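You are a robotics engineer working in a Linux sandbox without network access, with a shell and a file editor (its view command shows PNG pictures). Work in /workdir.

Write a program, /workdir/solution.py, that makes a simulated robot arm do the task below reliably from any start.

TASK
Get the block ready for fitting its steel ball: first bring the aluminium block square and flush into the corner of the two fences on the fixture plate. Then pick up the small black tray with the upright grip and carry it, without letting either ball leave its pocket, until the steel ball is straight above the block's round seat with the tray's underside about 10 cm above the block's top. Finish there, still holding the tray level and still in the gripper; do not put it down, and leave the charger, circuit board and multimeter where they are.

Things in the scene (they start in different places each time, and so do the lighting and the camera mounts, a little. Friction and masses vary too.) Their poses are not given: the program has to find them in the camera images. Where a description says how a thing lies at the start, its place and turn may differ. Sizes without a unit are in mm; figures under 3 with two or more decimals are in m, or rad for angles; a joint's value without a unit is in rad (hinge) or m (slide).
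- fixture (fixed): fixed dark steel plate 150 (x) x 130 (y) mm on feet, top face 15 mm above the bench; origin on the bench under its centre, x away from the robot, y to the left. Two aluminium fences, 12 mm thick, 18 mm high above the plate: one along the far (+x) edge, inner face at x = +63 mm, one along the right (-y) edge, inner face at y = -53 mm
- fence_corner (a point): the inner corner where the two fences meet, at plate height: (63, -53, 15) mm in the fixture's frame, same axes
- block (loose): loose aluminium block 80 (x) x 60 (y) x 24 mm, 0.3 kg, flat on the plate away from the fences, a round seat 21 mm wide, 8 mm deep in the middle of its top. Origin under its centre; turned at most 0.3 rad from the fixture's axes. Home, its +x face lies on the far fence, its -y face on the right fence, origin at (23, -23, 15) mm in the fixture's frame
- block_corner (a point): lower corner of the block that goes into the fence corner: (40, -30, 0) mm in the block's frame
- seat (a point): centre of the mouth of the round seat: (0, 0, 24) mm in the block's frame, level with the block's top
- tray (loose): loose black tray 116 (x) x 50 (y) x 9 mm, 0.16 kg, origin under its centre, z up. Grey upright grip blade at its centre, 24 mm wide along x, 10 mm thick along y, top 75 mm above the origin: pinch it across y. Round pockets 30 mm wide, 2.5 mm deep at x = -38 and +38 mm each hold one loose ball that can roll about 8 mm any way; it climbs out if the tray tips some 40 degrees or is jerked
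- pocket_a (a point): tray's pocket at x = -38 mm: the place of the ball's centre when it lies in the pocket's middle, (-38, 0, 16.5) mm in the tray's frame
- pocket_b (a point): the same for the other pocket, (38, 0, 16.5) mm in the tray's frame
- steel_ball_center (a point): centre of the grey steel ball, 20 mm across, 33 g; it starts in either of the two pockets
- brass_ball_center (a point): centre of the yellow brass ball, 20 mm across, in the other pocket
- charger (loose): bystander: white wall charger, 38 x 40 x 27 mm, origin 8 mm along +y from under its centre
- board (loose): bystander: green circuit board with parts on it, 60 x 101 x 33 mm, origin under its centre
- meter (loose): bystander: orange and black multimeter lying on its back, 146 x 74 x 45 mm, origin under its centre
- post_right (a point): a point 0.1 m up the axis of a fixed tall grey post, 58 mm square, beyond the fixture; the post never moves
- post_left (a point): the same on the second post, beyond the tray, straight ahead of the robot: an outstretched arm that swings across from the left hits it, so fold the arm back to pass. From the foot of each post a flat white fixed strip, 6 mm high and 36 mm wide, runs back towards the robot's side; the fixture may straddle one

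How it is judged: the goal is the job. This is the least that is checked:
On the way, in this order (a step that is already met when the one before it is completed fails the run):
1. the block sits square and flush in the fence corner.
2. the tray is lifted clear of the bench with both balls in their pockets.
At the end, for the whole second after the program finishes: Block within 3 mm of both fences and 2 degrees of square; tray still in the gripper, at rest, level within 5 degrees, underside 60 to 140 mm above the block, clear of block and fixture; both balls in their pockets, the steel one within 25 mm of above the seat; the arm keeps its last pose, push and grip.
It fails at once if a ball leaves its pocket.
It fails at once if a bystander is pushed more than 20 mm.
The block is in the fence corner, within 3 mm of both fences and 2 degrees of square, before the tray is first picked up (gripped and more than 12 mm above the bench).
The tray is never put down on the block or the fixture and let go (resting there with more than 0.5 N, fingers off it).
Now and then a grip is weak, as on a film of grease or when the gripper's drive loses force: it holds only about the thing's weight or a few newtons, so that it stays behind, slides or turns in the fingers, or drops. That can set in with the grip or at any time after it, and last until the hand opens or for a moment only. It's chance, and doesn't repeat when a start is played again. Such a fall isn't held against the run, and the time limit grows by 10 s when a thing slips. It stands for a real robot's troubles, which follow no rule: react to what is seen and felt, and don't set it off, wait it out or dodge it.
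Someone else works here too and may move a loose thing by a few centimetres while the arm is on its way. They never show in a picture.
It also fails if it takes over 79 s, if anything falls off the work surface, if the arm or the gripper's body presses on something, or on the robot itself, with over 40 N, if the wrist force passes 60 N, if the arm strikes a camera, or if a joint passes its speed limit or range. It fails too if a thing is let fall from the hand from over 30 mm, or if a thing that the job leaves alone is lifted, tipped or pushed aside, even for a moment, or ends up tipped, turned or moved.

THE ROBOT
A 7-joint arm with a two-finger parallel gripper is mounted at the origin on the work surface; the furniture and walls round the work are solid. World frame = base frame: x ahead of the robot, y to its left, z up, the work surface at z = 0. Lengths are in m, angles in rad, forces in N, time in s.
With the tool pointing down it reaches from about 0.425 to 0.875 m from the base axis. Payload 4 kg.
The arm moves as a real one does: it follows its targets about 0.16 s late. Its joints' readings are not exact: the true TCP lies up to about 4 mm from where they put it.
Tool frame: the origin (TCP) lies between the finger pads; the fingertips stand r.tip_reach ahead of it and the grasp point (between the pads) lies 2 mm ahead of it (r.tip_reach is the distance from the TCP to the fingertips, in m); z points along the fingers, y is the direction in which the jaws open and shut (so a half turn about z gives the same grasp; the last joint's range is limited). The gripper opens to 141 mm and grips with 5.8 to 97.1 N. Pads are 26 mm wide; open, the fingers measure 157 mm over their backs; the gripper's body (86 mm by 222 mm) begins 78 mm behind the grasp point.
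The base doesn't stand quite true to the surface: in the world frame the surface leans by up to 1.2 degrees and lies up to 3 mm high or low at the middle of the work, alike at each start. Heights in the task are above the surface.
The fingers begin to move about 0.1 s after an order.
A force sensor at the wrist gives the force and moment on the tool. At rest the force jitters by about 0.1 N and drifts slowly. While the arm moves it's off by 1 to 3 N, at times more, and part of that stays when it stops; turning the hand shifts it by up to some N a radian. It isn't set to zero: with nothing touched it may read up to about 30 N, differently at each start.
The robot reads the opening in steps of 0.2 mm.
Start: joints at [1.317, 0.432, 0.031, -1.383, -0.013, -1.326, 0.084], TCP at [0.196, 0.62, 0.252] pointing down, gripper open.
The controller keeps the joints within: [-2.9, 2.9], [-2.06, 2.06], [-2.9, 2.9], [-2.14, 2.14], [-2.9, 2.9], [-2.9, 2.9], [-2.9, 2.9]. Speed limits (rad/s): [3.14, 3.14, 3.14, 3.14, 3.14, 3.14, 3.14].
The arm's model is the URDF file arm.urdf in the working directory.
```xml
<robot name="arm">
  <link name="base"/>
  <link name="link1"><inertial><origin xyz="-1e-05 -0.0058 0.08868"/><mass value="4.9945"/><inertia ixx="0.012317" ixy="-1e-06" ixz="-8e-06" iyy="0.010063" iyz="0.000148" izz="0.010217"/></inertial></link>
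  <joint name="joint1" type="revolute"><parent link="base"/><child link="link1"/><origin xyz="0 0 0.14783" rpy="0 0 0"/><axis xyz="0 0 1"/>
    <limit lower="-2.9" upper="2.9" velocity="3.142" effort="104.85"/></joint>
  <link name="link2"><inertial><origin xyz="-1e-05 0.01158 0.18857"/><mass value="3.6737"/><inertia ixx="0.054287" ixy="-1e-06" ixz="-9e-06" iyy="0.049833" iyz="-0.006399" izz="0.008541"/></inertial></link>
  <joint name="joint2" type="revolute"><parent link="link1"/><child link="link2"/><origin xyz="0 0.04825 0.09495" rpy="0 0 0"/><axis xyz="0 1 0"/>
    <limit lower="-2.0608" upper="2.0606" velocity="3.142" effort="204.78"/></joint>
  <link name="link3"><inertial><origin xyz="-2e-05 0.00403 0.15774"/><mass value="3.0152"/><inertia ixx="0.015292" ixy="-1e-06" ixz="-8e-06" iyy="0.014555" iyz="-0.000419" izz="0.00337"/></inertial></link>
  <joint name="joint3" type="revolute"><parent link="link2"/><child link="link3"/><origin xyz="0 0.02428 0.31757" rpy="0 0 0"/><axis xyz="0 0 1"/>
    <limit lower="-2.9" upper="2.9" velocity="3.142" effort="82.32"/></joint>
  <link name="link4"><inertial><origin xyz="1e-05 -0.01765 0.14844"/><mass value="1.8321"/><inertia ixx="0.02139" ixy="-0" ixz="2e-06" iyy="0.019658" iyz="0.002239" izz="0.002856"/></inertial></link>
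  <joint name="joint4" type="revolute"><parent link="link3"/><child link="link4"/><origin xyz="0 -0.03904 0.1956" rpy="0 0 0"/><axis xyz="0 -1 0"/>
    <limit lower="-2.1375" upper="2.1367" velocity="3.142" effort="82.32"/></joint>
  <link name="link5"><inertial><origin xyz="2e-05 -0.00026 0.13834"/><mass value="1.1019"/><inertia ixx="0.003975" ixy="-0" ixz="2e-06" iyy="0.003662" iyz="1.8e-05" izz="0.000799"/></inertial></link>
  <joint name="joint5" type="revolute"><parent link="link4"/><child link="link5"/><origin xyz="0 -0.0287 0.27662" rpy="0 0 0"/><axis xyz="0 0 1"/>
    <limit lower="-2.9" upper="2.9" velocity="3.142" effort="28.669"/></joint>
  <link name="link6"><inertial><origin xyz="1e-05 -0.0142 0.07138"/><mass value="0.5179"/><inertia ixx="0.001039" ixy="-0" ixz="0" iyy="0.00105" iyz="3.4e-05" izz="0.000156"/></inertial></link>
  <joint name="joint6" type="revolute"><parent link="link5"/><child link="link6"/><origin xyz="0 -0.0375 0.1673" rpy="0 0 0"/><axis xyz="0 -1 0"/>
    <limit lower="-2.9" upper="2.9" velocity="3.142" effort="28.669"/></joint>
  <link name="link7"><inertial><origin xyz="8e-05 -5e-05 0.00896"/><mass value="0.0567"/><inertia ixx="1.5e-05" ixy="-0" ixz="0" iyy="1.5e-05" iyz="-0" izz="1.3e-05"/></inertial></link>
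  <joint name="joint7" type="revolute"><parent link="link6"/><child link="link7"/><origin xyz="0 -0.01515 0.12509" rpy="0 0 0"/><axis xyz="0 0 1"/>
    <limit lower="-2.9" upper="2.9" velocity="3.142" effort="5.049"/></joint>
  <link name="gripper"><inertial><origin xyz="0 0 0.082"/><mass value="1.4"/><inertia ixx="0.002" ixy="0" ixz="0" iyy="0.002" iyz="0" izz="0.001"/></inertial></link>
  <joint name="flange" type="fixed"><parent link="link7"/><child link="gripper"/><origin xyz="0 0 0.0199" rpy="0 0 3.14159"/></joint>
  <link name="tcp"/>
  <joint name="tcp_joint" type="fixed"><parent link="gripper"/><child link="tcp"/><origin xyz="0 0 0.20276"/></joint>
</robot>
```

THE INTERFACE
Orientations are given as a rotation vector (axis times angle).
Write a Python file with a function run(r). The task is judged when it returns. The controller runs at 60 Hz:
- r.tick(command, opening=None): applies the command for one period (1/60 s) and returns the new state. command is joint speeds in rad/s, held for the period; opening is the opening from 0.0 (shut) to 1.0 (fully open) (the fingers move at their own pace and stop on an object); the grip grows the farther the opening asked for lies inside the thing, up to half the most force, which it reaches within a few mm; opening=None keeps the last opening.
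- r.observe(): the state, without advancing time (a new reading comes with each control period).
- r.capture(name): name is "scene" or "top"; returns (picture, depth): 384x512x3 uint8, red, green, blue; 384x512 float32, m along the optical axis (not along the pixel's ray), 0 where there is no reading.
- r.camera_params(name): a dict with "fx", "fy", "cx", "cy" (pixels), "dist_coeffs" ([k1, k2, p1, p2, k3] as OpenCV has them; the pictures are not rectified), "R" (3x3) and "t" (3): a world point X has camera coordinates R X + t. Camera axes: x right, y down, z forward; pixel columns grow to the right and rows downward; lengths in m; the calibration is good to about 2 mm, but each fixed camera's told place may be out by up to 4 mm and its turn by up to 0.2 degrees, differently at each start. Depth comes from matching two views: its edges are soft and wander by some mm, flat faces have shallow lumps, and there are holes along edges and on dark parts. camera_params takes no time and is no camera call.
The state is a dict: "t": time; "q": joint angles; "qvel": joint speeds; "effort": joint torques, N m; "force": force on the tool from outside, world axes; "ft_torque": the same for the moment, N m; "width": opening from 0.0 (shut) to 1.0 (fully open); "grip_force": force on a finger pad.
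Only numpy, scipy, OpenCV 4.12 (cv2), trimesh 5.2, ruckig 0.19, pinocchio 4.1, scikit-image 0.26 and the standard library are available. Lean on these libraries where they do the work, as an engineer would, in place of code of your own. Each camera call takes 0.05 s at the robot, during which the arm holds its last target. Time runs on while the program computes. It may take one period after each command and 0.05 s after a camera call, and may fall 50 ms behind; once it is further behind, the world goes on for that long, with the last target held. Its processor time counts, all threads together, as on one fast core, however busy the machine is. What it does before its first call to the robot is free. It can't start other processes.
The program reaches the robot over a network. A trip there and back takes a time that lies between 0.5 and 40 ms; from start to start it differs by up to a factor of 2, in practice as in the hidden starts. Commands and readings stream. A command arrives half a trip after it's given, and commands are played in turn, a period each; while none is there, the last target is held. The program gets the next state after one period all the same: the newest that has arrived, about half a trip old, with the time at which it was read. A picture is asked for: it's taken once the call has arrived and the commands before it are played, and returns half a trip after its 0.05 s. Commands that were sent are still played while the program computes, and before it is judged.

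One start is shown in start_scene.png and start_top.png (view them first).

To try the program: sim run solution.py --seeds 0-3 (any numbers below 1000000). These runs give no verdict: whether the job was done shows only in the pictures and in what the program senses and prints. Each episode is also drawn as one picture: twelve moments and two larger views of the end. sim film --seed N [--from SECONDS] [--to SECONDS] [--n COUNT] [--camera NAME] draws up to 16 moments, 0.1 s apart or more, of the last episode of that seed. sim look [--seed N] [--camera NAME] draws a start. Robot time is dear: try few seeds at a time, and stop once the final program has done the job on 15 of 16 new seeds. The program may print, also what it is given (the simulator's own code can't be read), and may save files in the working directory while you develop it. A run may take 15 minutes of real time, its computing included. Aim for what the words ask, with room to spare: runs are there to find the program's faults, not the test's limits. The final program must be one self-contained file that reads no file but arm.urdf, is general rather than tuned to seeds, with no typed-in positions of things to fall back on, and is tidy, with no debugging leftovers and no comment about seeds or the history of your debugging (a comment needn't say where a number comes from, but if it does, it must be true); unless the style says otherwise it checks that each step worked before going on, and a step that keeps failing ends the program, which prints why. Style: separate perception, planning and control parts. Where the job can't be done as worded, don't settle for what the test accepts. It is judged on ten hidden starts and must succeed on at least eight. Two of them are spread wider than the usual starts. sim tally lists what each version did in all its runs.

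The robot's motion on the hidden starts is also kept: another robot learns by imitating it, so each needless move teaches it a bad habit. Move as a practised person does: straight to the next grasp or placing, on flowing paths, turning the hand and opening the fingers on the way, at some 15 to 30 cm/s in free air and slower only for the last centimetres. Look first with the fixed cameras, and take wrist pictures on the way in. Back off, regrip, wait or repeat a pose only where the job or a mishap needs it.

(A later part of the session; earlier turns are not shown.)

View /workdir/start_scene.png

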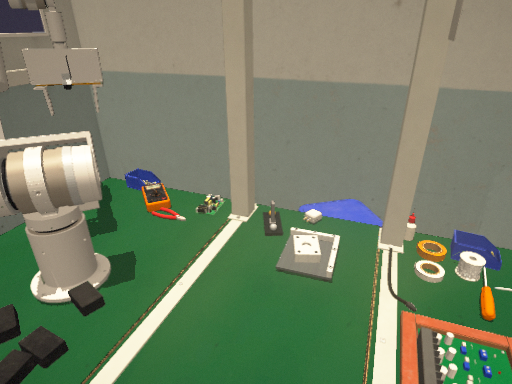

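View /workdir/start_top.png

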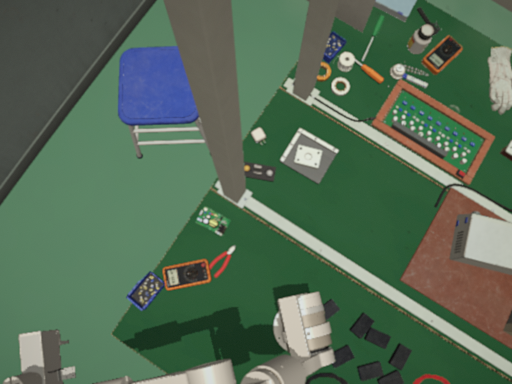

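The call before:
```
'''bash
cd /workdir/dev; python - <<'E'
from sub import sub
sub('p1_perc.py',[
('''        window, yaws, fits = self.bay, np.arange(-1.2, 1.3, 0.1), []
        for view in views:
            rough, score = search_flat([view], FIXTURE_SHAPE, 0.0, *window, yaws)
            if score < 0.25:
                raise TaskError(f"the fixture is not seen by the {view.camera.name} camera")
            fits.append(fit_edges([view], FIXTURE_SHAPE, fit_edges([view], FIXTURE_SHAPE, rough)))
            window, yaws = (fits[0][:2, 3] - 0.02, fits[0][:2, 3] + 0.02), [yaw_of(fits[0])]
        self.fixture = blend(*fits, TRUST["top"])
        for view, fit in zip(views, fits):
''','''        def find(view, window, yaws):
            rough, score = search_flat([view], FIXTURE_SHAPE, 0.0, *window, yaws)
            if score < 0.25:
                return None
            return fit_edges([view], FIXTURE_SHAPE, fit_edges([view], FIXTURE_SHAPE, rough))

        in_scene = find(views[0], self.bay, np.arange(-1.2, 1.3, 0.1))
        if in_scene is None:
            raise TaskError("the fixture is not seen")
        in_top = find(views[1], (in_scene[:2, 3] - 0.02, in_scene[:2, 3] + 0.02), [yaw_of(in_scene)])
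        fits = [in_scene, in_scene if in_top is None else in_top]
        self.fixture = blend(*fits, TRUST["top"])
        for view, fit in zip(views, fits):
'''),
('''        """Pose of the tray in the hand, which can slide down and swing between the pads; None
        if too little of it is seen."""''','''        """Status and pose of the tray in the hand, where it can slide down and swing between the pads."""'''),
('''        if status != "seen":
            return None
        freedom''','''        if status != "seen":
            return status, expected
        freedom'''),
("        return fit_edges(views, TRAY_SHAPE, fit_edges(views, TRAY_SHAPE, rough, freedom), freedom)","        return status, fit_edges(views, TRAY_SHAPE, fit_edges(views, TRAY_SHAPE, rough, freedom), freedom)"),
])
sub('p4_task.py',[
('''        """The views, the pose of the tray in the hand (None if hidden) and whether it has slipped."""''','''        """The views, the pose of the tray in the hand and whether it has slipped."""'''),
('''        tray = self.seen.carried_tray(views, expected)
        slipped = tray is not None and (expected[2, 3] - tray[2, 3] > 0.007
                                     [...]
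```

```bash
cd /workdir; sed -n 621,1110p solution.py
```

```text
../solution.py: 651: 112
../solution.py: 901: 109
../solution.py: 1002: 109
../solution.py: 1391: 109
"""Push the block into the fence corner, then hold the tray's steel ball over the block's seat.

Parts: geometry, perception (fixed cameras), planning (collision-aware joint paths),
control (path following, force-guided pushing, gripping) and the task that ties them together.
All poses are 4x4 matrices in the bench frame: the world frame, levelled to the measured bench.
"""
from collections import Counter, deque
from dataclasses import dataclass
from itertools import islice

import cv2
import numpy as np
import pinocchio as pin
from scipy.interpolate import CubicSpline
from scipy.ndimage import uniform_filter1d
from scipy.optimize import least_squares
from scipy.spatial import cKDTree

cv2.setNumThreads(1)


class TaskError(Exception):
    """A step that cannot be done; the message says why."""


# ======================================================================================
# Geometry
# ======================================================================================

UP = np.array([0.0, 0.0, 1.0])


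def pose(position=(0, 0, 0), rotvec=(0, 0, 0)):
    T = np.eye(4)
    T[:3, :3] = pin.exp3(np.array(rotvec, float))
    T[:3, 3] = position
    return T


def flat_pose(x, y, z, yaw):
    return pose((x, y, z), (0, 0, yaw))


def yaw_of(T):
    return np.arctan2(T[1, 0], T[0, 0])


def tilt_of(T):
    return np.arccos(np.clip(T[2, 2], -1, 1))


def inverse(T):
    return np.linalg.inv(T)


def apply(T, points):
    return np.asarray(points) @ T[:3, :3].T + T[:3, 3]


def blend(A, B, share):
    """The pose that lies the given share of the way from A to B."""
    turn = pose(rotvec=share * pin.log3(B[:3, :3] @ A[:3, :3].T))
    T = turn @ A
    T[:3, 3] = A[:3, 3] + share * (B[:3, 3] - A[:3, 3])
    return T


def shifted(T, offset):
    return pose(offset) @ T


def separation(A, B):
    """Distance and angle between two poses."""
    return np.linalg.norm((A - B)[:3, 3]), np.linalg.norm(pin.log3(A[:3, :3].T @ B[:3, :3]))


def spaced(low, high, step):
    return np.linspace(low, high, int(np.ceil((high - low) / step - 1e-9)) + 1)


def grid_points(xs, ys, zs):
    return np.stack(np.meshgrid(xs, ys, zs, indexing="ij"), -1).reshape(-1, 3)


@dataclass
class Box:
    low: tuple
    high: tuple
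    frame: np.ndarray = None

    def at(self, frame):
        return Box(self.low, self.high, frame)

    def distance(self, points):
        """Signed distance of the points from the box, and the direction in which it grows."""
        frame = np.eye(4) if self.frame is None else self.frame
        low, high = np.array(self.low), np.array(self.high)
        local = (points - frame[:3, 3]) @ frame[:3, :3] - (low + high) / 2
        excess = np.abs(local) - (high - low) / 2
        deepest = excess.max(-1, keepdims=True)
        away = np.where(deepest > 0, np.maximum(excess, 0), excess == deepest)
        length = np.linalg.norm(away, axis=-1, keepdims=True)
        distance = np.where(deepest > 0, length, deepest)[..., 0]
        return distance, (np.copysign(away, local) / length) @ frame[:3, :3].T


# The things of the task, each in its own frame.
PLATE_TOP = 0.015
PLATE = Box((-0.075, -0.065, 0.005), (0.075, 0.065, PLATE_TOP))
FAR_FENCE = Box((0.063, -0.065, PLATE_TOP), (0.075, 0.065, 0.033))
RIGHT_FENCE = Box((-0.075, -0.065, PLATE_TOP), (0.075, -0.053, 0.033))
FIXTURE_BULK = Box((-0.075, -0.065, -0.05), (0.075, 0.065, 0.039))
BLOCK = Box((-0.040, -0.030, 0.0), (0.040, 0.030, 0.024))
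BLOCK_HOME = pose((0.023, -0.023, PLATE_TOP))
SEAT = np.array([0.0, 0.0, 0.024])
TRAY = Box((-0.058, -0.025, 0.0), (0.058, 0.025, 0.009))
TRAY_BULK = Box((-0.058, -0.025, -0.05), (0.058, 0.025, 0.027))
BLADE = Box((-0.012, -0.005, 0.0), (0.012, 0.005, 0.075))
POCKETS = np.array([[-0.038, 0.0, 0.0165], [0.038, 0.0, 0.0165]])
BALL_PLAY = 0.008
GRIP_HEIGHT = 0.050
POST = Box((-0.029, -0.029, -1.0), (0.029, 0.029, 3.0))


def fence_gaps(fixture, block):
    """Widest gap between the block and the far fence, the same for the right fence, and its turn."""
    relative = inverse(fixture) @ block
    far = apply(relative, [[0.040, -0.030, 0], [0.040, 0.030, 0]])[:, 0]
    right = apply(relative, [[-0.040, -0.030, 0], [0.040, -0.030, 0]])[:, 1]
    return FAR_FENCE.low[0] - far.min(), right.max() - RIGHT_FENCE.high[1], yaw_of(relative)


# ======================================================================================
# Perception
# ======================================================================================

DEPTH_TOLERANCE = {"scene": 0.011, "top": 0.015}
TRUST = {"scene": 0.65, "top": 0.35}
MAP_STEP = 0.004


class Camera:
    """A fixed camera; `frame` is its pose."""

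    def __init__(self, name, params):
        self.name = name
        self.focal = np.array([params["fx"], params["fy"]])
        self.centre = np.array([params["cx"], params["cy"]])
        self.distortion = np.array(params["dist_coeffs"], float)
        extrinsic = np.eye(4)
        extrinsic[:3, :3], extrinsic[:3, 3] = params["R"], params["t"]
        self.frame = inverse(extrinsic)

    def project(self, points):
        """Pixels and depths of points."""
        local = (points - self.frame[:3, 3]) @ self.frame[:3, :3]
        depth = np.maximum(local[..., 2], 1e-3)
        x, y = local[..., 0] / depth, local[..., 1] / depth
        k1, k2, p1, p2, k3 = self.distortion
        rr = np.minimum(x * x + y * y, 2.0)
        radial = 1 + rr * (k1 + rr * (k2 + rr * k3))
        u = x * radial + 2 * p1 * x * y + p2 * (rr + 2 * x * x)
        v = y * radial + 2 * p2 * x * y + p1 * (rr + 2 * y * y)
        return np.stack([u, v], -1) * self.focal + self.centre, depth

    def unproject(self, pixels, depths):
        (fx, fy), (cx, cy) = self.focal, self.centre
        K = np.array([[fx, 0, cx], [0, fy, cy], [0, 0, 1]])
        rays = cv2.undistortPoints(pixels.astype(float)[:, None], K, self.distortion)[:, 0]
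        return apply(self.frame, np.c_[rays, np.ones(len(rays))] * depths[:, None])


class View:
    """One picture with depth, and the measures taken from it."""

    def __init__(self, camera, picture, depth):
        self.camera = camera
        self.tolerance = DEPTH_TOLERANCE[camera.name]
        self.depth = cv2.medianBlur(depth, 3)
        self.nearest = cv2.erode(np.where(self.depth > 0, self.depth, np.float32(9)), np.ones((5, 5)))
        red, green, blue = cv2.split(picture.astype(np.float32))
        greenness = (green - np.maximum(red, blue)) / (green + 5)
        self.green = greenness > 0.2
        self.brightness = red
        self.yellow = (red - blue > 0.4 * red + 10) & (red > green)
        bench_level = np.median(green[::4, ::4][greenness[::4, ::4] > 0.3])
        black = ~self.green & (green < 1.15 * bench_level) & (blue < red + 30)
        self.colours = {"metal": ~self.green, "black": black}
        # Pictures in which a thing of that colour stands out high from what surrounds it.
        not_black = np.maximum((green - np.maximum(red, blue)) / (green + 20) / 0.35,
                               np.maximum(green, blue) / bench_level - 0.6)
        self.contrast = {"metal": red * red / 255, "black": -80 * np.clip(not_black, 0, 1)}

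    def cloud(self, mask=True, stride=2):
        """Points of the masked pixels, without those on jumps in depth."""
        solid = (self.depth > 0) & (self.depth - self.nearest < 0.04) & mask
        rows, columns = np.nonzero(solid[::stride, ::stride])
        pixels = np.c_[columns, rows] * stride
        return self.camera.unproject(pixels, self.depth[pixels[:, 1], pixels[:, 0]])

    def locate(self, points):
        """Pixel indices of points, their depths, and whether they are in the picture."""
        pixels, depths = self.camera.project(points)
        whole = np.rint(pixels).astype(int)
        held = np.clip(whole, 0, np.array(self.depth.shape[::-1]) - 1)
        return (held[..., 1], held[..., 0]), depths, (whole == held).all(-1)

    def evidence(self, points, colour):
        """+1 where a surface of that colour is seen at the point, -1 where not, 0 where hidden."""
        index, depths, inside = self.locate(points)
        seen = self.depth[index]
        beyond = np.where(seen > 0, seen - depths, 0)
        match = self.colours[colour][index] & (beyond < self.tolerance)
        return np.where(inside & (beyond > -self.tolerance), np.where(match, 1, -1), 0)

    def unhidden(self, points):
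        index, depths, inside = self.locate(points)
        return inside & (self.nearest[index] > depths - 0.028)


class Shape:
    """What a thing looks like: level patches to search for and edges to fit precisely."""

    def __init__(self, colour, boxes, covered=(), sides=False):
        self.colour, self.boxes, self.covered = colour, boxes, covered
        self.levels = sorted({box.high[2] for box in boxes})
        edges = [self._edges(box, sides) for box in boxes]
        edges = np.concatenate(edges, axis=1)
        buried = np.any([box.distance(edges[0] + 0.002 * edges[2] - 0.001 * edges[3])[0] < 0
                         for box in boxes], axis=0)
        self.points, self.tangents, self.normals, self.outwards = edges[:, ~buried]
        self.reach = np.linalg.norm(self.points[:, :2], axis=1).max() + 0.014
        span = spaced(-self.reach, self.reach, 0.005)
        cells = grid_points(span, span, [self.levels[-1]])
        self.face, self.ring = (cells[mask] for mask in self.patch(self.levels[-1], cells[:, :2]))

    @staticmethod
    def _edges(box, sides):
        """Points round the top (and side) faces, with tangent, face normal and outward direction."""
        axes, bounds, rows = np.eye(3), np.array([box.low, box.high]), []
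        faces = [(2, 1)] + [(axis, end) for axis in (0, 1) for end in (0, 1) if sides]
        for axis, end in faces:
            for across in {0, 1, 2} - {axis}:
                along = 3 - axis - across
                for edge in (0, 1):
                    if across == 2 and edge == 1:
                        continue
                    for s in spaced(*bounds[:, along], 0.004)[1:-1]:
                        point = (axes[axis] * bounds[end] + axes[across] * bounds[edge]
                                 + axes[along] * s)
                        rows.append((point, axes[along], axes[axis] * (2 * end - 1),
                                     axes[across] * (2 * edge - 1)))
        return np.array(rows).transpose(1, 0, 2)

    def patch(self, level, xy):
        """Which of the points lie on the top face at that level, and which just round it."""
        def distance(boxes):
            gaps = [np.maximum(box.low[:2] - xy, xy - box.high[:2]).max(-1) for box in boxes]
            return np.min(gaps + [np.ones(xy.shape[:-1])], axis=0)

        own = distance([box for box in self.boxes if box.high[2] == level])
        above = distance([box for box in self.boxes if box.high[2] > level] + list(self.covered))
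        return (own < -0.001) & (above > 0), (own > 0.003) & (own < 0.013)


FIXTURE_SHAPE = Shape("metal", [PLATE, FAR_FENCE, RIGHT_FENCE])
BLOCK_SHAPE = Shape("metal", [BLOCK], sides=True)
TRAY_SHAPE = Shape("black", [TRAY], sides=True,
                   covered=[Box((-0.05, -0.011, 0), (0.05, 0.011, 0.03))])


def evidence(views, points, colour):
    """What the views that see each point say about it, from -1 to +1."""
    votes = np.array([view.evidence(points, colour) for view in views])
    return votes.sum(0) / np.maximum(np.abs(votes).sum(0), 1)


def match(views, shape, poses):
    """For each pose, how well the shape's top face is seen there: 1 fully, 0 hidden, -1 absent."""
    face, ring = (evidence(views, np.array([apply(T, points) for T in poses]), shape.colour)
                  for points in (shape.face, shape.ring))
    return face.mean(1) - np.maximum(ring, 0).mean(1)


def search_flat(views, shape, height, low, high, yaws, taken=None):
    """Best-matching pose of a shape lying flat at a height within an x, y window, and its score."""
    half = int(np.ceil(shape.reach / MAP_STEP))
    xs, ys = (np.arange(a - half * MAP_STEP, b + (half + 1) * MAP_STEP, MAP_STEP)
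              for a, b in zip(low, high))
    maps = []
    for level in shape.levels:
        points = grid_points(xs, ys, [height + level]).reshape(len(xs), len(ys), 3)
        seen = evidence(views, points, shape.colour)
        if taken is not None:
            seen[taken.distance(points)[0] < 0] = -1
        maps += [seen, np.maximum(seen, 0)]
    maps = np.dstack(maps).astype(np.float32)
    offsets = np.arange(-half, half + 1) * MAP_STEP
    cells = grid_points(offsets, offsets, [0]).reshape(len(offsets), len(offsets), 3)
    best = (-np.inf, None)
    for yaw in yaws:
        local = apply(flat_pose(0, 0, 0, -yaw), cells)[..., :2]
        layers = []
        for level in shape.levels:
            face, ring = shape.patch(level, local)
            layers += [face / face.sum(), -1.0 * ring / ring.sum()]
        template = (np.dstack(layers) / len(shape.levels)).astype(np.float32)
        _, score, _, (j, i) = cv2.minMaxLoc(cv2.matchTemplate(maps, template, cv2.TM_CCORR))
        if score > best[0]:
            best = (score, flat_pose(xs[i + half], ys[j + half], height, yaw))
    return best[1], best[0]


def measure_edges(view, shape, T, reach, usable):
    """Edge points seen in a view: the points, their normals in the picture, their misfit, weights."""
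    points = apply(T, shape.points)
    to_camera = (view.camera.frame[:3, 3] - points) @ T[:3, :3]
    to_camera /= np.linalg.norm(to_camera, axis=1, keepdims=True)
    facing = (to_camera * shape.normals).sum(1)
    outline = (to_camera * shape.outwards).sum(1) < 0
    if shape.colour == "metal":
        # The bright top stands out from the sides, and a side seen broadly from the plate.
        keep = (shape.normals[:, 2] > 0) | (outline & (facing > 0.4))
    else:
        keep = outline & (facing > 0)
    keep &= usable & view.unhidden(points)
    if not keep.any():
        return np.zeros((0, 3)), np.zeros((0, 2)), np.zeros(0), np.zeros(0)
    points = points[keep]
    pixels = view.camera.project(points)[0]
    along, out = (view.camera.project(points + 0.001 * d[keep] @ T[:3, :3].T)[0] - pixels
                  for d in (shape.tangents, shape.outwards))
    normals = along[:, ::-1] * [1, -1] / np.linalg.norm(along, axis=1, keepdims=True)
    normals *= np.sign((normals * out).sum(1, keepdims=True))
    steps = np.arange(-reach - 1, reach + 1.01, 0.25)
    probe = (pixels[:, None] + steps[:, None] * normals[:, None]).astype(np.float32)
    profile = cv2.remap(view.contrast[shape.colour], probe[..., 0], probe[..., 1], cv2.INTER_LINEAR)
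    drop = profile[:, :-8] - profile[:, 8:]
    steps = steps[4:-4]
    peak = (drop * np.exp(-0.5 * (steps / reach) ** 2)).argmax(1)
    strength = drop[np.arange(len(drop)), peak]
    crest = np.maximum(drop - 0.7 * strength[:, None], 0) * (np.abs(steps - steps[peak, None]) < 1.1)
    misfit = (crest * steps).sum(1) / (crest.sum(1) + 1e-6)
    return points, normals, misfit, np.clip((strength - 8) / 30, 0, 1)


FLAT_FREEDOM = np.array([0.01, 0.01, 1e-6, 1e-6, 1e-6, 0.1])


def fit_edges(views, shape, T, freedom=FLAT_FREEDOM, usable=True):
    """Refine a pose on the pictures' edges; `freedom` is how far it may move on its own six axes."""
    moved = np.zeros(6)
    for reach in (3.0, 2.5, 2.0, 1.5, 1.5):
        hessian, gradient = np.diag(freedom ** -2.0), -moved / freedom ** 2
        for view in views:
            points, normals, misfit, weights = measure_edges(view, shape, T, reach, usable)
            axes = T[:3, :3].T[:, None]
            motions = np.concatenate([axes + 0 * points, np.cross(axes, points - T[:3, 3])])
            flow = view.camera.project(points + 1e-4 * motions)[0] - view.camera.project(points)[0]
            slopes = (flow * normals).sum(-1) / 1e-4
            weights = weights * TRUST[view.camera.name] / (1 + (2 * misfit / reach) ** 2)
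            hessian += (slopes * weights) @ slopes.T
            gradient += (slopes * weights) @ misfit
        step = np.linalg.solve(hessian, gradient)
        T, moved = T @ pose(step[:3], step[3:]), moved + step
    return T


def fit_bench(view):
    """Transform from the frame the camera is told in to a frame whose z = 0 is the bench it sees."""
    points = view.cloud(cv2.erode(view.green.astype(np.uint8), np.ones((5, 5))) > 0, stride=3)
    points = points[(np.abs(points[:, 2]) < 0.04) & (points[:, 0] > 0.15)
                    & (np.linalg.norm(points, axis=1) < 0.9)]
    if len(points) < 200:
        raise TaskError(f"the bench is not seen by the {view.camera.name} camera")
    design = np.c_[points[:, :2], np.ones(len(points))]
    inliers = np.ones(len(points), bool)
    for _ in range(3):
        plane = np.linalg.lstsq(design[inliers], points[inliers, 2], rcond=None)[0]
        misfit = np.abs(design @ plane - points[:, 2])
        inliers = misfit < 4 * np.median(misfit)
    return pose((0, 0, -plane[2]), (-plane[1], plane[0], 0))


def find_posts(points):
    """Poses of the two posts: the places where points stand above each other all the way up."""
    points = points[(points[:, 2] > 0.1) & (points[:, 2] < 0.42)]
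    posts = []
    for _ in range(2):
        cells, owner = np.unique(np.floor(points[:, :2] / 0.02) @ [1, 1j], return_inverse=True)
        storeys = np.zeros((len(cells), 21), bool)
        storeys[owner, (points[:, 2] / 0.02).astype(int)] = True
        heights = storeys.sum(1)
        if not len(cells) or heights.max() < 12:
            raise TaskError("the two posts are not seen")
        seed = points[owner == heights.argmax(), :2].mean(0)
        near = np.linalg.norm(points[:, :2] - seed, axis=1) < 0.095
        shell = points[near][::max(1, near.sum() // 300)]
        middle = (np.percentile(shell, 3, axis=0) + np.percentile(shell, 97, axis=0)) / 2

        def misfit(x):
            return POST.at(flat_pose(x[0], x[1], 0, x[2])).distance(shell)[0]

        x = min(([middle[0], middle[1], yaw] for yaw in np.arange(0, 1.57, 0.13)),
                key=lambda guess: np.abs(misfit(guess)).sum())
        x = least_squares(misfit, x, loss="soft_l1", f_scale=0.002, x_scale=[0.01, 0.01, 0.2]).x
        posts.append(flat_pose(x[0], x[1], 0, x[2]))
        points = points[~near]
    return posts


class Perception:
    """Keeps the poses of the things, as seen by the two fixed cameras."""

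    FOUND = 0.35

    def __init__(self, robot):
        self.robot = robot
        self.cameras = {name: Camera(name, robot.camera_params(name)) for name in TRUST}
        self.first_views = self.look("scene", "top")
        levelling = [fit_bench(view) for view in self.first_views]
        for camera, to_bench in zip(self.cameras.values(), levelling):
            camera.frame = to_bench @ camera.frame
        self.base = blend(*levelling, 0.25)
        self.posts = self.clutter = self.bay = None
        self.fixture = self.block = self.tray = self.first_tray = self.steel = None

    def look(self, *names):
        shots = [(name, self.robot.capture(name)) for name in names]
        return [View(self.cameras[name], *shot) for name, shot in shots]

    def survey(self, on_robot):
        """Find everything in the first views; `on_robot` tells which points belong to the robot."""
        views = self.first_views

        def tall_points():
            points = np.vstack([view.cloud() for view in views])
            points = points[(points[:, 2] > 0.09) & (np.linalg.norm(points[:, :2], axis=1) < 1.0)]
            return points[~on_robot(points)]

        feet = np.array([post[:2, 3] for post in find_posts(tall_points())])
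        self.bay = (feet.min(0) - [0.3, 0.2], feet.max(0) + [0.15, 0.2])
        self._find_fixture(views)
        points = tall_points()
        self.posts = find_posts(points)
        for post in self.posts:
            points = points[POST.at(post).distance(points)[0] > 0.025]
        _, first, counts = np.unique(np.floor(points / 0.02) @ [1, 1e3, 1e6],
                                     return_index=True, return_counts=True)
        self.clutter = points[first[counts >= 3]]
        self.find_block(views)
        self.find_tray(views)
        self.first_tray = self.tray

    def _find_fixture(self, views):
        """Find the fixture, and shift the cameras so that they agree on its place."""
        def find(view, window, yaws):
            rough, score = search_flat([view], FIXTURE_SHAPE, 0.0, *window, yaws)
            if score < 0.25:
                return None
            return fit_edges([view], FIXTURE_SHAPE, fit_edges([view], FIXTURE_SHAPE, rough))

        in_scene = find(views[0], self.bay, np.arange(-1.2, 1.3, 0.1))
        if in_scene is None:
            raise TaskError("the fixture is not seen")
        in_top = find(views[1], (in_scene[:2, 3] - 0.02, in_scene[:2, 3] + 0.02), [yaw_of(in_scene)])
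        fits = [in_scene, in_scene if in_top is None else in_top]
        self.fixture = blend(*fits, TRUST["top"])
        for view, fit in zip(views, fits):
            view.camera.frame = shifted(view.camera.frame, self.fixture[:3, 3] - fit[:3, 3])

    def _search_block(self, views):
        middle = self.fixture[:2, 3]
        return search_flat(views, BLOCK_SHAPE, PLATE_TOP, middle - 0.08, middle + 0.08,
                           yaw_of(self.fixture) + np.arange(-0.7, 0.71, 0.1))

    def _fit_block(self, views, rough):
        # Edges beside a fence are left out: the fence's own edges would be taken for them.
        edges = apply(inverse(self.fixture) @ rough, BLOCK_SHAPE.points)
        usable = (edges[:, 0] < FAR_FENCE.low[0] - 0.01) & (edges[:, 1] > RIGHT_FENCE.high[1] + 0.01)
        return fit_edges(views, BLOCK_SHAPE, rough, usable=usable)

    def find_block(self, views):
        """Find the block anywhere on the plate, in views that the arm does not block."""
        rough, score = self._search_block(views)
        if score < self.FOUND:
            raise TaskError("the block is not seen on the fixture")
        self.block = self._fit_block(views, rough)

    def find_tray(self, views):
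        """Find the tray anywhere between the posts, in views that the arm does not block."""
        rough, score = search_flat(views, TRAY_SHAPE, 0.0, *self.bay, np.arange(-1.0, 2.1, 0.15),
                                   taken=FIXTURE_BULK.at(self.fixture))
        if score < self.FOUND:
            raise TaskError("the tray is not seen standing on the bench")
        self.tray = fit_edges(views, TRAY_SHAPE, rough)
        span = spaced(-0.012, 0.012, 0.002)
        yellow = np.zeros(2)
        for view in views:
            for k, pocket in enumerate(POCKETS):
                points = apply(self.tray, pocket + grid_points(span, span, [0]))
                yellow[k] += (view.yellow[view.locate(points)[0]] & view.unhidden(points)).sum()
        if yellow.max() < 10 + 2 * yellow.min():
            raise TaskError("the brass ball is not seen in a pocket")
        self.steel = POCKETS[yellow.argmin()]

    def _track(self, views, shape, last, rough):
        """Whether a thing is "seen", "hidden" or "lost", and which pose to refine."""
        at_last, at_rough = match(views, shape, [last, rough])
        if max(at_last, at_rough) > self.FOUND:
            return "seen", rough if at_rough > at_last + 0.15 else last
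        return ("hidden" if at_last > -0.12 else "lost"), last

    def track_block(self, views):
        status, rough = self._track(views, BLOCK_SHAPE, self.block, self._search_block(views)[0])
        if status == "seen":
            self.block = self._fit_block(views, rough)
        return status

    def track_tray(self, views):
        place, yaws = self.tray[:2, 3], yaw_of(self.tray) + np.arange(-0.7, 0.71, 0.1)
        rough = search_flat(views, TRAY_SHAPE, 0.0, place - 0.08, place + 0.08, yaws,
                            taken=FIXTURE_BULK.at(self.fixture))[0]
        status, rough = self._track(views, TRAY_SHAPE, self.tray, rough)
        if status == "seen":
            self.tray = fit_edges(views, TRAY_SHAPE, rough)
        return status

    def carried_tray(self, views, expected):
        """Status and pose of the tray in the hand, where it can slide down and swing between the pads."""
        pivot = pose(GRIP_HEIGHT * UP)
        poses = [expected @ pivot @ pose(-drop * UP, (0, swing, 0)) @ inverse(pivot)
                 for drop in np.arange(-0.009, 0.043, 0.003) for swing in np.arange(-0.32, 0.33, 0.08)]
        status, rough = self._track(views, TRAY_SHAPE, expected,
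                                    poses[match(views, TRAY_SHAPE, poses).argmax()])
        if status != "seen":
            return status, expected
        freedom = np.array([0.0005, 0.003, 0.01, 0.002, 0.05, 0.02])
        return status, fit_edges(views, TRAY_SHAPE, fit_edges(views, TRAY_SHAPE, rough, freedom), freedom)

    @staticmethod
    def pocket_empty(views, tray):
        """Whether a pocket lies in full view and shows nothing brighter than the tray."""
        span = spaced(-BALL_PLAY, BALL_PLAY, 0.002)
        for pocket in POCKETS:
            points = apply(tray, pocket + grid_points(span, span, [0]))
            verdicts = []
            for view in views:
                if view.unhidden(points).all():
                    black = np.percentile(view.brightness[view.locate(apply(tray, TRAY_SHAPE.face))[0]], 10)
                    verdicts.append(view.brightness[view.locate(points)[0]].max() < 1.3 * black + 15)
            if verdicts and all(verdicts):
                return True
        return False

    def bench_points(self, views):
        """Points of bare bench, and points of the low things on it apart from the tray."""
        bare, things = [], []
        for shots, tray in ((self.first_views, self.first_tray), (views, self.tray)):
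            for view in shots:
                points = view.cloud(view.green)
                bare.append(points[np.abs(points[:, 2]) < 0.015])
                points = view.cloud(cv2.erode((~view.green).astype(np.uint8), np.ones((3, 3))) > 0)
                points = points[(points[:, 2] > -0.01) & (points[:, 2] < 0.05)] * [1, 1, 0]
                things.append(points[TRAY.at(tray).distance(points)[0] > 0.015])
        return np.vstack(bare) * [1, 1, 0], np.vstack(things)


# ======================================================================================
# Planning
# ======================================================================================

JOINT_RANGE = np.array([2.8, 1.95, 2.8, 2.10, 2.8, 2.0, 2.8])
FULL_OPENING = 0.141
APPROACH_OPENING = 0.050
FINGERTIP = 0.014
PAD_HALF_WIDTH = 0.013
FREE_SPEED = 0.28
CARRY_SPEED = 0.2
HOVER_HEIGHT = 0.100
RATE = 60
HALF_TURN = flat_pose(0, 0, 0, np.pi)


class ArmModel:
    """The arm's kinematics, and its bulk as spheres measured from depth pictures of it."""

    def __init__(self):
        self.model = pin.buildModelFromUrdf("arm.urdf")
        self.data = self.model.createData()
        self.tool = self.model.frames[self.model.getFrameId("tcp")].placement.homogeneous
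        self.mount = self.model.jointPlacements[1].homogeneous

        def rod(joint, start, end, radius):
            count = int(np.linalg.norm(np.subtract(end, start)) / radius) + 2
            return [(joint, *point, radius) for point in np.linspace(start, end, count)]

        def on_tool(points, radius=0.0):
            return [(6, *point, radius) for point in apply(self.tool, points)]

        across, along = [-0.029, 0.029], [-0.111, 0.111]
        body = np.vstack([grid_points(across, spaced(*along, 0.023), [-0.205, -0.078]),
                          grid_points(across, along, spaced(-0.205, -0.078, 0.022)[1:-1]),
                          grid_points([0], along, [-0.205, -0.078]),
                          grid_points([-0.060], [-0.016, 0.016], [-0.115, -0.078])])
        arm = (rod(1, (0, -0.11, 0), (0, 0, 0), 0.10) + rod(1, (0, 0.024, 0.1), (0, 0.024, 0.45), 0.058)
               + rod(3, (0, -0.03, 0), (0, 0.095, 0), 0.066)
               + rod(3, (0, -0.029, 0.07), (0, -0.029, 0.3), 0.040)
               + rod(4, (0, 0, 0.05), (0, 0, 0.14), 0.032)
               + rod(5, (0, -0.012, 0), (0, 0.077, 0), 0.041)
               + rod(5, (0, -0.015, 0.045), (0, -0.015, 0.125), 0.031) + on_tool(body))
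        fingers = on_tool(grid_points([0], [-0.028, 0.028], [-0.06, -0.03, 0.0]), 0.016)
        spheres = np.array(arm + fingers)
        self.body = body
        self.joints = spheres[:, 0].astype(int)
        self.centres, self.radii = spheres[:, 1:4], spheres[:, 4]
        self.tips = np.arange(len(spheres)) >= len(arm)

    def stand_on(self, base):
        self.model.jointPlacements[1] = pin.SE3(base @ self.mount)
```

```text

    def frames(self, configurations):
        """Poses of the seven joints and their Jacobian, for each configuration."""
        poses, jacobians = [], []
        for q in configurations:
            jacobians.append(pin.computeJointJacobians(self.model, self.data, q).copy())
            poses.append([placement.homogeneous for placement in self.data.oMi][1:])
        return np.array(poses), np.array(jacobians)

    def tcp(self, q):
        pin.forwardKinematics(self.model, self.data, q)
        return self.data.oMi[7].homogeneous @ self.tool

    def joint_step(self, q, twist):
        """Joint motion that gives the TCP a small shift and turn, sparing joints near their ends."""
        J = pin.computeFrameJacobian(self.model, self.data, q, self.model.getFrameId("tcp"),
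                                     pin.LOCAL_WORLD_ALIGNED)
        ease = np.clip((JOINT_RANGE + 0.02 - np.abs(q)) / 0.1, 0.02, 1)
        return ease * (J.T @ np.linalg.solve((J * ease) @ J.T + 1e-6 * np.eye(6), twist))

    def upright_joints(self, T):
        """Joints that come close to a TCP pose with the elbow straight up: a first guess."""
        shoulder, upper, fore, hand, sideways = 0.243, 0.513, 0.444, 0.348, 0.048
        wrist = apply(T, [0, 0, -hand]) - shoulder * UP
        out = max(np.hypot(*wrist[:2]), 0.1)
        elbow = np.arccos(np.clip((wrist @ wrist - upper ** 2 - fore ** 2) / (2 * upper * fore),
                                  np.cos(JOINT_RANGE[3]), 1))
        lift = np.arctan2(out, wrist[2]) - np.arctan2(fore * np.sin(elbow), upper + fore * np.cos(elbow))
        q = np.array([np.arctan2(wrist[1], wrist[0]) + sideways / out, lift, 0, -elbow, 0, 0, 0])
        R = HALF_TURN[:3, :3] @ self.tcp(q)[:3, :3].T @ T[:3, :3] @ HALF_TURN[:3, :3]
        q[4:] = np.arctan2(R[1, 2], R[0, 2]), -np.arccos(np.clip(R[2, 2], -1, 1)), np.arctan2(R[2, 1], -R[2, 0])
        return np.clip(q, -JOINT_RANGE, JOINT_RANGE)

    def covers(self, q, points):
        """Which points lie on the robot."""
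        poses = self.frames([q])[0][0, self.joints]
        centres = np.einsum("sij,sj->si", poses[:, :3, :3], self.centres) + poses[:, :3, 3]
        near = cKDTree(centres).query(points, distance_upper_bound=0.13)[0] < 0.13
        return near | (np.linalg.norm(points[:, :2], axis=1) < 0.2)


@dataclass
class Waypoint:
    """A TCP pose to pass and the speed there. With `pose` None the planner places it; with
    `level_only` it holds only the pose's lean. `close` lets the fingers near the things."""
    pose: np.ndarray = None
    speed: float = FREE_SPEED
    close: bool = True
    level_only: bool = False


@dataclass
class Option:
    """One way to end a move: what it costs, its last waypoints, and the pose it is meant to reach."""
    cost: float
    lead_in: list
    goal: np.ndarray


class Obstacles:
    """What the arm has to keep away from."""

    def __init__(self, seen, held=None, tray=True):
        """`held` is the tray's pose in the tool frame if it is in the hand; `tray` False leaves it out."""
        self.tall = [POST.at(post) for post in seen.posts]
        self.low = [Box((-2, -2, -1), (2, 2, 0.03)), FIXTURE_BULK.at(seen.fixture)]
        if tray and held is None:
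            self.low += [TRAY_BULK.at(seen.tray), BLADE.at(seen.tray)]
        self.shoulder = Box((-0.15, -0.15, 0), (0.15, 0.15, 0.36))
        mounts = [camera.frame[:3, 3] + 0.06 * grid_points(*[[-1, 1]] * 3)
                  for camera in seen.cameras.values()]
        self.clutter = cKDTree(np.vstack([seen.clutter] + mounts))
        # The carried tray counts as deeper than it is, to leave room for it to slip.
        corners = grid_points(spaced(-0.058, 0.058, 0.03), [-0.025, 0.025], [-0.015])
        self.load = np.zeros((0, 3)) if held is None else apply(held, corners)


class Planner:
    """Finds joint paths by Gauss-Newton steps on pose errors, lack of room and roughness."""

    MIN_ROOM = 0.012
    POSE_WEIGHTS = np.array([300, 300, 300, 60, 60, 60]) ** 2

    def __init__(self, arm, obstacles):
        self.arm, self.obstacles = arm, obstacles
        extra = len(obstacles.load)
        self.joints = np.r_[arm.joints, np.full(extra, 6)].astype(int)
        self.centres = np.vstack([arm.centres, apply(arm.tool, obstacles.load)])
        self.radii = np.r_[arm.radii, np.zeros(extra)]
        self.tips = np.r_[arm.tips, np.ones(extra, bool)]

    def _crowding(self, poses, close):
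        """Spheres short of room: (configuration, sphere, place, room, shortfall, way out) arrays."""
        links = poses[:, self.joints]
        places = np.einsum("nsij,sj->nsi", links[..., :3, :3], self.centres) + links[..., :3, 3]
        everything = np.ones(places.shape[:2], bool)
        modest = np.full(len(places), 0.025)
        checks = [(box, np.where(close, 0.035, 0.06), everything) for box in self.obstacles.tall]
        checks += [(box, modest, ~(close[:, None] & self.tips)) for box in self.obstacles.low]
        checks.append((self.obstacles.shoulder, modest, everything & (self.joints >= 5)))
        found = []
        for box, wanted, applies in checks:
            frame = np.eye(4) if box.frame is None else box.frame
            local = (places - frame[:3, 3]) @ frame[:3, :3]
            rough = np.maximum(box.low - local, local - box.high)
            rough = np.maximum(np.maximum(rough[..., 0], rough[..., 1]), rough[..., 2])
            n, s = np.nonzero(applies & (rough - self.radii < wanted[:, None]))
            if len(n):
                distance, away = box.distance(places[n, s])
                found.append((n, s, distance - self.radii[s], wanted[n], away))
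        distance, nearest = self.obstacles.clutter.query(places, distance_upper_bound=0.11)
        n, s = np.nonzero(distance - self.radii < 0.045)
        away = (places[n, s] - self.obstacles.clutter.data[nearest[n, s]]) / distance[n, s, None]
        found.append((n, s, distance[n, s] - self.radii[s] - 0.01, np.full(len(n), 0.035), away))
        n, s, room, wanted, away = map(np.concatenate, zip(*found))
        return n, s, places[n, s], room, np.maximum(wanted - room, 0), away

    def _linearise(self, Q, waypoints):
        """Normal equations for each configuration, its TCP, pose error and least room."""
        poses, jacobians = self.arm.frames(Q)
        tcps = poses[:, 6] @ self.arm.tool
        J = jacobians.copy()
        J[:, :3] += np.cross(jacobians[:, 3:], tcps[:, :3, 3, None], axis=1)
        errors, held = np.zeros((len(Q), 6)), np.zeros((len(Q), 6))
        for k, waypoint in enumerate(waypoints):
            if waypoint.pose is None:
                continue
            turn = tcps[k, :3, :3] @ waypoint.pose[:3, :3].T
            if waypoint.level_only:
                errors[k, 3:], held[k, 3:5] = np.cross(UP, turn @ UP), 1
            else:
                errors[k], held[k] = np.r_[tcps[k, :3, 3] - waypoint.pose[:3, 3], pin.log3(turn)], 1
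        weighted = J.transpose(0, 2, 1) * (held * self.POSE_WEIGHTS)[:, None]
        H, g = weighted @ J, (weighted @ errors[..., None])[..., 0]

        close = np.array([waypoint.close for waypoint in waypoints])
        n, s, places, room, shortfall, away = self._crowding(poses, close)
        wrench = np.c_[away, np.cross(places, away)]
        slopes = np.einsum("ki,kij->kj", wrench, jacobians[n]) * (np.arange(7) <= self.joints[s, None])
        weights = 150.0 * (shortfall > 0)
        np.add.at(H, n, weights[:, None, None] * slopes[:, :, None] * slopes[:, None])
        np.add.at(g, n, -(weights * shortfall)[:, None] * slopes)
        least_room = np.full(len(Q), 0.035)
        np.minimum.at(least_room, n, np.where(shortfall > 0, room, 1))

        excess = Q - np.clip(Q, -JOINT_RANGE + 0.02, JOINT_RANGE - 0.02)
        H += 3e3 * (excess != 0)[:, None] * np.eye(7)
        g += 3e3 * excess
        miss = np.linalg.norm(errors * held * [1, 1, 1, 0.15, 0.15, 0.15], axis=1)
        miss[(np.abs(Q) > JOINT_RANGE + 0.01).any(1)] = 1.0
        return H, g, tcps[:, :3, 3], J[:, :3], miss, least_room

    def postures(self, waypoints, guesses, rest, rounds):
        """Joints for each waypoint on its own, near `rest`; also the pose errors and the room."""
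        Q = np.array(guesses)
        for _ in range(rounds):
            H, g = self._linearise(Q, waypoints)[:2]
            step = -np.linalg.solve(H + 0.4 * np.eye(7), (g + 0.2 * (Q - rest))[..., None])[..., 0]
            Q += step / np.maximum(np.abs(step).max(1, keepdims=True) / 0.4, 1)
            Q = np.clip(Q, -JOINT_RANGE, JOINT_RANGE)
        return Q, *self._linearise(Q, waypoints)[4:]

    def _smooth(self, Q, waypoints):
        """Relax a path whose first configuration is fixed."""
        count = len(Q)
        first = np.diff(np.eye(count), axis=0)
        second = np.diff(np.eye(count), 2, axis=0)
        rough = 3.0 * second.T @ second + 0.5 * first.T @ first
        joint_roughness, diagonal = np.kron(rough, np.eye(7)), np.arange(count)
        for _ in range(25):
            H, g, places, J = self._linearise(Q, waypoints)[:4]
            blocks = 12 * np.einsum("ab,aki,bkj->aibj", rough, J, J, optimize=True)
            blocks[diagonal, :, diagonal] += H + 0.05 * np.eye(7)
            hessian = blocks.reshape(7 * count, -1) + joint_roughness
            gradient = g + rough @ Q + 12 * np.einsum("aki,ak->ai", J, rough @ places)
            step = -np.linalg.solve(hessian[7:, 7:], gradient.ravel()[7:]).reshape(-1, 7)
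            size = np.abs(step).max()
            Q[1:] += step / max(size / 0.15, 1)
            if size < 0.002:
                break
        return Q

    def path(self, start, lead_out, option, arrival, level=None):
        """A path from `start` through `lead_out`, across free air and through the option's lead-in,
        where the joints are roughly `arrival`. With `level`, a TCP pose, the hand keeps that lean
        and moves gently. None if the path found is not safe."""
        lead_in, out = option.lead_in, np.zeros((0, 7))
        if lead_out:
            out = self.postures(lead_out, [start] * len(lead_out), start, 5)[0]
        into = self.postures(lead_in, [arrival] * len(lead_in), arrival, 6)[0]
        between = self._first_crossing(out[-1] if lead_out else start, into[0])
        free = Waypoint(level, FREE_SPEED if level is None else CARRY_SPEED, close=False, level_only=True)
        waypoints = lead_out + [free] * len(between) + lead_in
        waypoints.insert(0, Waypoint(speed=waypoints[0].speed))
        Q = self._smooth(np.vstack([start, out, between, into]), waypoints)
        path = Path(self.arm, Q, [waypoint.speed for waypoint in waypoints], option.goal,
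                    lead_in=len(Q) - len(lead_in), gentle=level is not None)

        samples = np.arange(3 * len(Q) - 2) / 3
        probes = [Waypoint(level, close=waypoints[int(x)].close or waypoints[int(np.ceil(x))].close,
                           level_only=True) for x in samples]
        lean_error, room = self._linearise(path.at_waypoint(samples), probes)[4:]
        safe = (self._linearise(Q, waypoints)[4].max() < 0.0015
                and lean_error.max() < lean_error[0] + 0.004
                and room.min() >= min(self.MIN_ROOM, room[0] - 0.002))
        return path if safe else None

    def _first_crossing(self, leave, arrive):
        """Joints between two configurations, to be relaxed into a path."""
        ends = np.array([self.arm.tcp(q)[:3, 3] for q in (leave, arrive)])
        count = int(max(np.linalg.norm(ends[1] - ends[0]) / 0.06, np.abs(arrive - leave).max() / 0.2))
        shares = np.linspace(0, 1, count + 2)[1:-1, None]
        between = leave + shares * (arrive - leave)
        # To swing past a post, begin with the arm folded so that the path stays on its near side.
        right, left = np.sort(np.arctan2(ends[:, 1], ends[:, 0]))
        if any(right < np.arctan2(post.frame[1, 3], post.frame[0, 3]) < left
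               for post in self.obstacles.tall):
            folded = np.array([-0.3, 0.0, -2.05, 0.0, -1.4])
            between[:, 1:6] += np.minimum(2 * np.sin(np.pi * shares), 1) * (folded - between[:, 1:6])
        return between

    def ranked(self, start, options):
        """Yield the options that can be reached, best first, each with its joints."""
        waiting, rated = sorted(options, key=lambda option: option.cost), []
        while waiting or rated:
            if waiting and (not rated or rated[0][0] > waiting[0].cost + 0.25):
                rated = sorted(rated + self._rate(start, waiting[:12]), key=lambda entry: entry[0])
                waiting = waiting[12:]
            else:
                yield rated.pop(0)[1:]

    def paths(self, start, lead_out, options, level=None):
        """Yield safe paths to the best few options."""
        for option, arrival in islice(self.ranked(start, options), 6):
            path = self.path(start, lead_out, option, arrival, level)
            if path is not None:
                yield path

    def _rate(self, start, options):
        """(cost with distance and tightness added, option, joints) of the options within reach."""
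        ends = [option.lead_in[-1] for option in options]
        fronts = [option.lead_in[0] for option in options]
        guesses = np.array([self.arm.upright_joints(end.pose) for end in ends])
        goals, miss, room = self.postures(ends, guesses, guesses, 10)
        _, front_miss, front_room = self.postures(fronts, goals, goals, 5)
        miss, room = np.maximum(miss, front_miss), np.minimum(room, front_room)
        extra = 0.15 * np.linalg.norm(goals - start, axis=1) + (np.maximum(0.024 - room, 0) / 0.014) ** 2
        return [(option.cost + extra[k], option, goals[k]) for k, option in enumerate(options)
                if miss[k] < 0.002 and room[k] >= self.MIN_ROOM + 0.002]


class Path:
    """A smooth joint path with a speed limit at each waypoint; `lead_in` numbers the waypoint at
    which the final approach begins, and a `gentle` path spares the balls any jerk."""

    JOINT_SPEED = 1.3

    def __init__(self, arm, Q, speeds, goal, lead_in, gentle):
        places = np.array([arm.tcp(q)[:3, 3] for q in Q])
        # Distance along the path is the TCP's, with a share for the joints so that turns count too.
        steps = np.hypot(np.linalg.norm(np.diff(places, axis=0), axis=1),
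                         0.1 * np.abs(np.diff(Q, axis=0)).max(1))
        self.knots = np.r_[0, np.cumsum(np.maximum(steps, 1e-4))]
        self.spline = CubicSpline(self.knots, Q, bc_type="natural")
        self.trace = CubicSpline(self.knots, places, bc_type="natural")
        self.speeds, self.lead_in, self.gentle = np.array(speeds), lead_in, gentle
        self.acceleration = 0.4 if gentle else 0.7
        self.goal, self.end = goal, Q[-1]

    def waypoint_at(self, distance):
        return np.interp(distance, self.knots, np.arange(len(self.knots)))

    def at_waypoint(self, index):
        return self.spline(np.interp(index, np.arange(len(self.knots)), self.knots))

    def timed(self):
        """Distances along the path, one for each control period, from rest to rest."""
        s = spaced(0, self.knots[-1], min(0.001, self.knots[-1] / 4))
        limit = np.min([np.interp(s, self.knots, self.speeds) ** 2,
                        (self.JOINT_SPEED / (np.abs(self.spline(s, 1)).max(1) + 1e-9)) ** 2,
                        1.5 * self.acceleration / (np.linalg.norm(self.trace(s, 2), axis=1) + 1e-9)], axis=0)
        limit[[0, -1]] = 0
        gain = 2 * self.acceleration * s
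        limit = np.minimum.accumulate(limit - gain) + gain
        limit = np.minimum.accumulate((limit + gain)[::-1])[::-1] - gain
        speed = np.sqrt(np.maximum(limit, 0))
        times = np.r_[0, np.cumsum(2 * np.diff(s) / (speed[1:] + speed[:-1]))]
        clock = np.arange(-4, times[-1] * RATE + 6) / RATE
        return uniform_filter1d(np.interp(clock, times, s), 9, mode="nearest")


def hand_pose(thing, point, yaw, lean):
    """TCP pose at a point of a thing, jaws across the `yaw` direction, fingers leaning towards it."""
    return thing @ flat_pose(*point, yaw) @ pose(rotvec=(0, np.pi - lean, 0)) @ HALF_TURN


def push_options(fixture, block):
    """Ways to cradle the block's free corner between the open fingers and slide it home.

    One finger meets the near face and the other the left face, so each presses the block flat
    on the fence opposite. The path ends at the right fence, a little short of the far one: meeting
    both at once can wedge the block askew. The option's goal is the TCP pose with the block home."""
    home = fixture @ BLOCK_HOME
    near_fence, on_fence = home @ pose((-0.012, 0.003, 0)), home @ pose((-0.008, -0.005, 0))
    options = []
    for cost, angle in ((0.0, 0.66), (0.15, 0.92), (0.2, 0.45), (0.4, 1.1)):
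        ahead = np.array([np.sin(angle), -np.cos(angle), 0])
        between = np.array([-0.040, 0.030, 0]) + APPROACH_OPENING / 2 * np.array(
            [np.cos(angle), -np.sin(angle), 0])
        for lean in (0.0, -0.15, 0.15, -0.3, 0.3):
            # Leaning forwards the fingertips' corners touch; leaning back, the block's top edge.
            front = (PAD_HALF_WIDTH * np.cos(lean) + FINGERTIP * np.sin(lean)
                     + 0.012 * max(-np.tan(lean), 0))
            height = 0.012 + FINGERTIP * np.cos(lean) + PAD_HALF_WIDTH * abs(np.sin(lean))
            cradle = hand_pose(np.eye(4), between - front * ahead + height * UP, angle - np.pi / 2, lean)
            for T in (cradle, cradle @ HALF_TURN):
                def beside(thing, gap, rise=0.0):
                    return thing @ shifted(T, (-gap, gap, rise))

                lead_in = [Waypoint(beside(block, 0.019, 0.065), 0.17),
                           Waypoint(beside(block, 0.016, 0.032), 0.09),
                           Waypoint(beside(block, 0.013, 0.010), 0.07),
                           Waypoint(beside(block, 0.007, 0.001), 0.06)]
                if (inverse(home) @ block)[1, 3] > 0.012:
                    lead_in += [Waypoint(beside(block, 0.0), 0.06),
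                                Waypoint(beside(blend(block, near_fence, 0.5), 0.0), 0.06),
                                Waypoint(beside(near_fence, 0.0), 0.04)]
                lead_in.append(Waypoint(beside(on_fence, 0.0), 0.025))
                options.append(Option(cost + 1.5 * abs(lean), lead_in, home @ T))
    return options


def after_push(fixture, T):
    """Waypoints that take the fingers off the block's faces and up."""
    return [Waypoint(shifted(T, fixture[:3, :3] @ [-gap, gap, rise]), speed)
            for gap, rise, speed in ((0.004, 0.001, 0.1), (0.010, 0.018, 0.17), (0.014, 0.05, 0.25))]


def along_fingers(T, stops):
    return [Waypoint(T @ pose((0, 0, -back)), speed) for back, speed in stops]


def pinch_options(tray, yaw, height, leans):
    """Ways to pinch the blade with the jaws across the `yaw` direction of the tray, the hand
    leaning by one of the angles. The option's goal is the TCP pose at the grip."""
    options = []
    for lean in np.radians(leans):
        grip = hand_pose(tray, (0, 0, height + 0.008 * abs(np.sin(lean))), yaw, lean) @ pose(-0.002 * UP)
        for T in (grip, grip @ HALF_TURN):
            lead_in = along_fingers(T, ((0.075, 0.17), (0.04, 0.13), (0.015, 0.09), (0.0, 0.05)))
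            options.append(Option(0.5 * abs(lean), lead_in, T))
    return options


def carrying_grips(tray, leans=range(-16, 65, 8)):
    """Pinches across the blade's thickness, leaning along the tray to keep clear of a post."""
    return pinch_options(tray, 0.0, GRIP_HEIGHT, leans)


def shifting_grips(tray):
    """Pinches on the blade's narrow edges, which turn the hand's long body along the tray."""
    return pinch_options(tray, np.pi / 2, GRIP_HEIGHT + 0.006, range(-32, 33, 8))


def roomy_places(arm, seen, bare, things):
    """Carrying grips at free places to which the tray can be slid; the goal is the tray's pose."""
    things = things[np.linalg.norm(things - seen.tray[:3, 3], axis=1) < 0.22]
    ground = cKDTree(np.vstack([bare, apply(seen.tray, TRAY_SHAPE.face * [1, 1, 0])]))
    corners = grid_points([-0.066, 0.066], [-0.033, 0.033], [0])
    steps = np.arange(-0.1, 0.11, 0.02)
    options = []
    for x, y, turn in grid_points(steps, steps, [0.0, 0.3, 0.6, -0.3]):
        place = seen.tray @ flat_pose(x, y, 0, turn)
        if np.allclose(place, seen.tray) or ground.query(apply(place, corners))[0].max() > 0.02:
            continue
        if any(TRAY_BULK.at(blend(seen.tray, place, share)).distance(things)[0].min(initial=1) < 0.014
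               for share in (1.0, 0.75, 0.5, 0.25)):
            continue
        for grip in carrying_grips(place, (0, 16, 32)):
            body = apply(grip.goal, arm.body)
            if min(POST.at(post).distance(body)[0].min() for post in seen.posts) > 0.03:
                options.append(Option(grip.cost + 5 * np.hypot(x, y) + 0.4 * abs(turn), grip.lead_in, place))
    return options


def slide_option(start, end):
    """Skim from one TCP pose to the other, just off the bench, and come down on it again."""
    skim = [Waypoint(shifted(blend(start, end, share), 0.005 * UP), speed)
            for share, speed in ((0.05, 0.06), (0.35, 0.1), (0.65, 0.1), (0.95, 0.04))]
    return Option(0.0, skim + [Waypoint(shifted(end, -0.002 * UP), 0.015)], end)


def lift_waypoints(T, held):
    """What is left of the straight lift that takes the tray above its neighbours."""
    now = (T @ held)[2, 3]
    return [Waypoint(shifted(T, (height - now) * UP), speed)
            for height, speed in ((0.02, 0.1), (0.055, 0.15)) if height > now + 0.008]


def hover_options(seen, held, yaw):
    """Level tray poses with the steel ball's pocket straight above the seat, turned from `yaw`."""
    seat = apply(seen.fixture @ BLOCK_HOME, SEAT)
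    options = []
    for turn in 0.2 * np.arange(-15, 16):
        tray = flat_pose(*(seat + HOVER_HEIGHT * UP), yaw + turn) @ pose(-seen.steel * [1, 1, 0])
        T = tray @ inverse(held)
        options.append(Option(0.15 * abs(turn), [Waypoint(T, 0.06, close=False)], T))
    return options


def set_down_options(place, held, grip, hand):
    """Stand the tray level at its place, or else as it hangs with the hand as it was at the grip."""
    options = []
    sag = (place - grip @ held)[2, 3]
    for cost, T in ((0.0, place @ inverse(held)), (1.0, shifted(grip, sag * UP))):
        stops = [(0.008, 0.03), (-0.004, 0.012)]
        if separation(hand, T)[0] > 0.1:
            stops.insert(0, (0.04, 0.15))
        options.append(Option(cost, [Waypoint(shifted(T, rise * UP), speed) for rise, speed in stops], T))
    return options


def clear_view_options(fixture):
    """Hand raised and drawn back from the fixture, out of both cameras' way."""
    bearing = np.arctan2(fixture[1, 3], fixture[0, 3])
    T = hand_pose(flat_pose(0, 0, 0, bearing), (0.34, 0, 0.26), 0.0, 0.0)
    poses = [T @ flat_pose(0, 0, 0, turn) for turn in np.arange(-2.4, 2.5, 0.6)]
    return [Option(0.0, [Waypoint(T, close=False)], T) for T in poses]


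# ======================================================================================
# Control
# ======================================================================================

BUMPED = "the hand bumped into something"


class Controller:
    """Streams joint targets, works the gripper and watches the wrist force."""

    BUMP = 12.0
    TOUCH = 5.0
    FIRM_GRIP = 35.0
    LAG_TICKS = 11

    def __init__(self, robot, arm):
        self.robot, self.arm = robot, arm
        self.state = robot.observe()
        self.q = np.array(self.state["q"])
        self.opening = FULL_OPENING
        self.force = self.idle_force = np.array(self.state["force"])
        self.trail = deque([self.q], maxlen=self.LAG_TICKS + 5)

    @property
    def width(self):
        return self.state["width"] * FULL_OPENING

    @property
    def load(self):
        """Force on the hand, less what the sensor reads when nothing is touched."""
        return self.force - self.idle_force

    @property
    def grip_firm(self):
        return self.state["grip_force"] > self.FIRM_GRIP

    def target(self):
        return self.arm.tcp(self.q)

    def measured(self):
        return self.arm.tcp(np.array(self.robot.observe()["q"]))

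    def tick(self, q=None, tare=False):
        speed = np.zeros(7) if q is None else np.clip((q - self.q) * RATE, -2.0, 2.0)
        self.state = self.robot.tick(speed, self.opening / FULL_OPENING)
        self.q = self.q + speed / RATE
        self.trail.append(self.q)
        self.force = self.force + 0.4 * (self.state["force"] - self.force)
        if tare:
            self.idle_force = self.idle_force + 0.05 * np.clip(self.load, -2, 2)

    def settle(self, drift=0.003, alarm=None):
        """Hold the target until the TCP has kept within `drift` for as long as the arm lags."""
        places = deque(maxlen=self.LAG_TICKS)
        for _ in range(2 * RATE):
            self.tick()
            places.append(self.measured()[:3, 3])
            if (len(places) == places.maxlen and np.linalg.norm(np.ptp(places, axis=0)) < drift
                    or alarm is not None and alarm()):
                break
```

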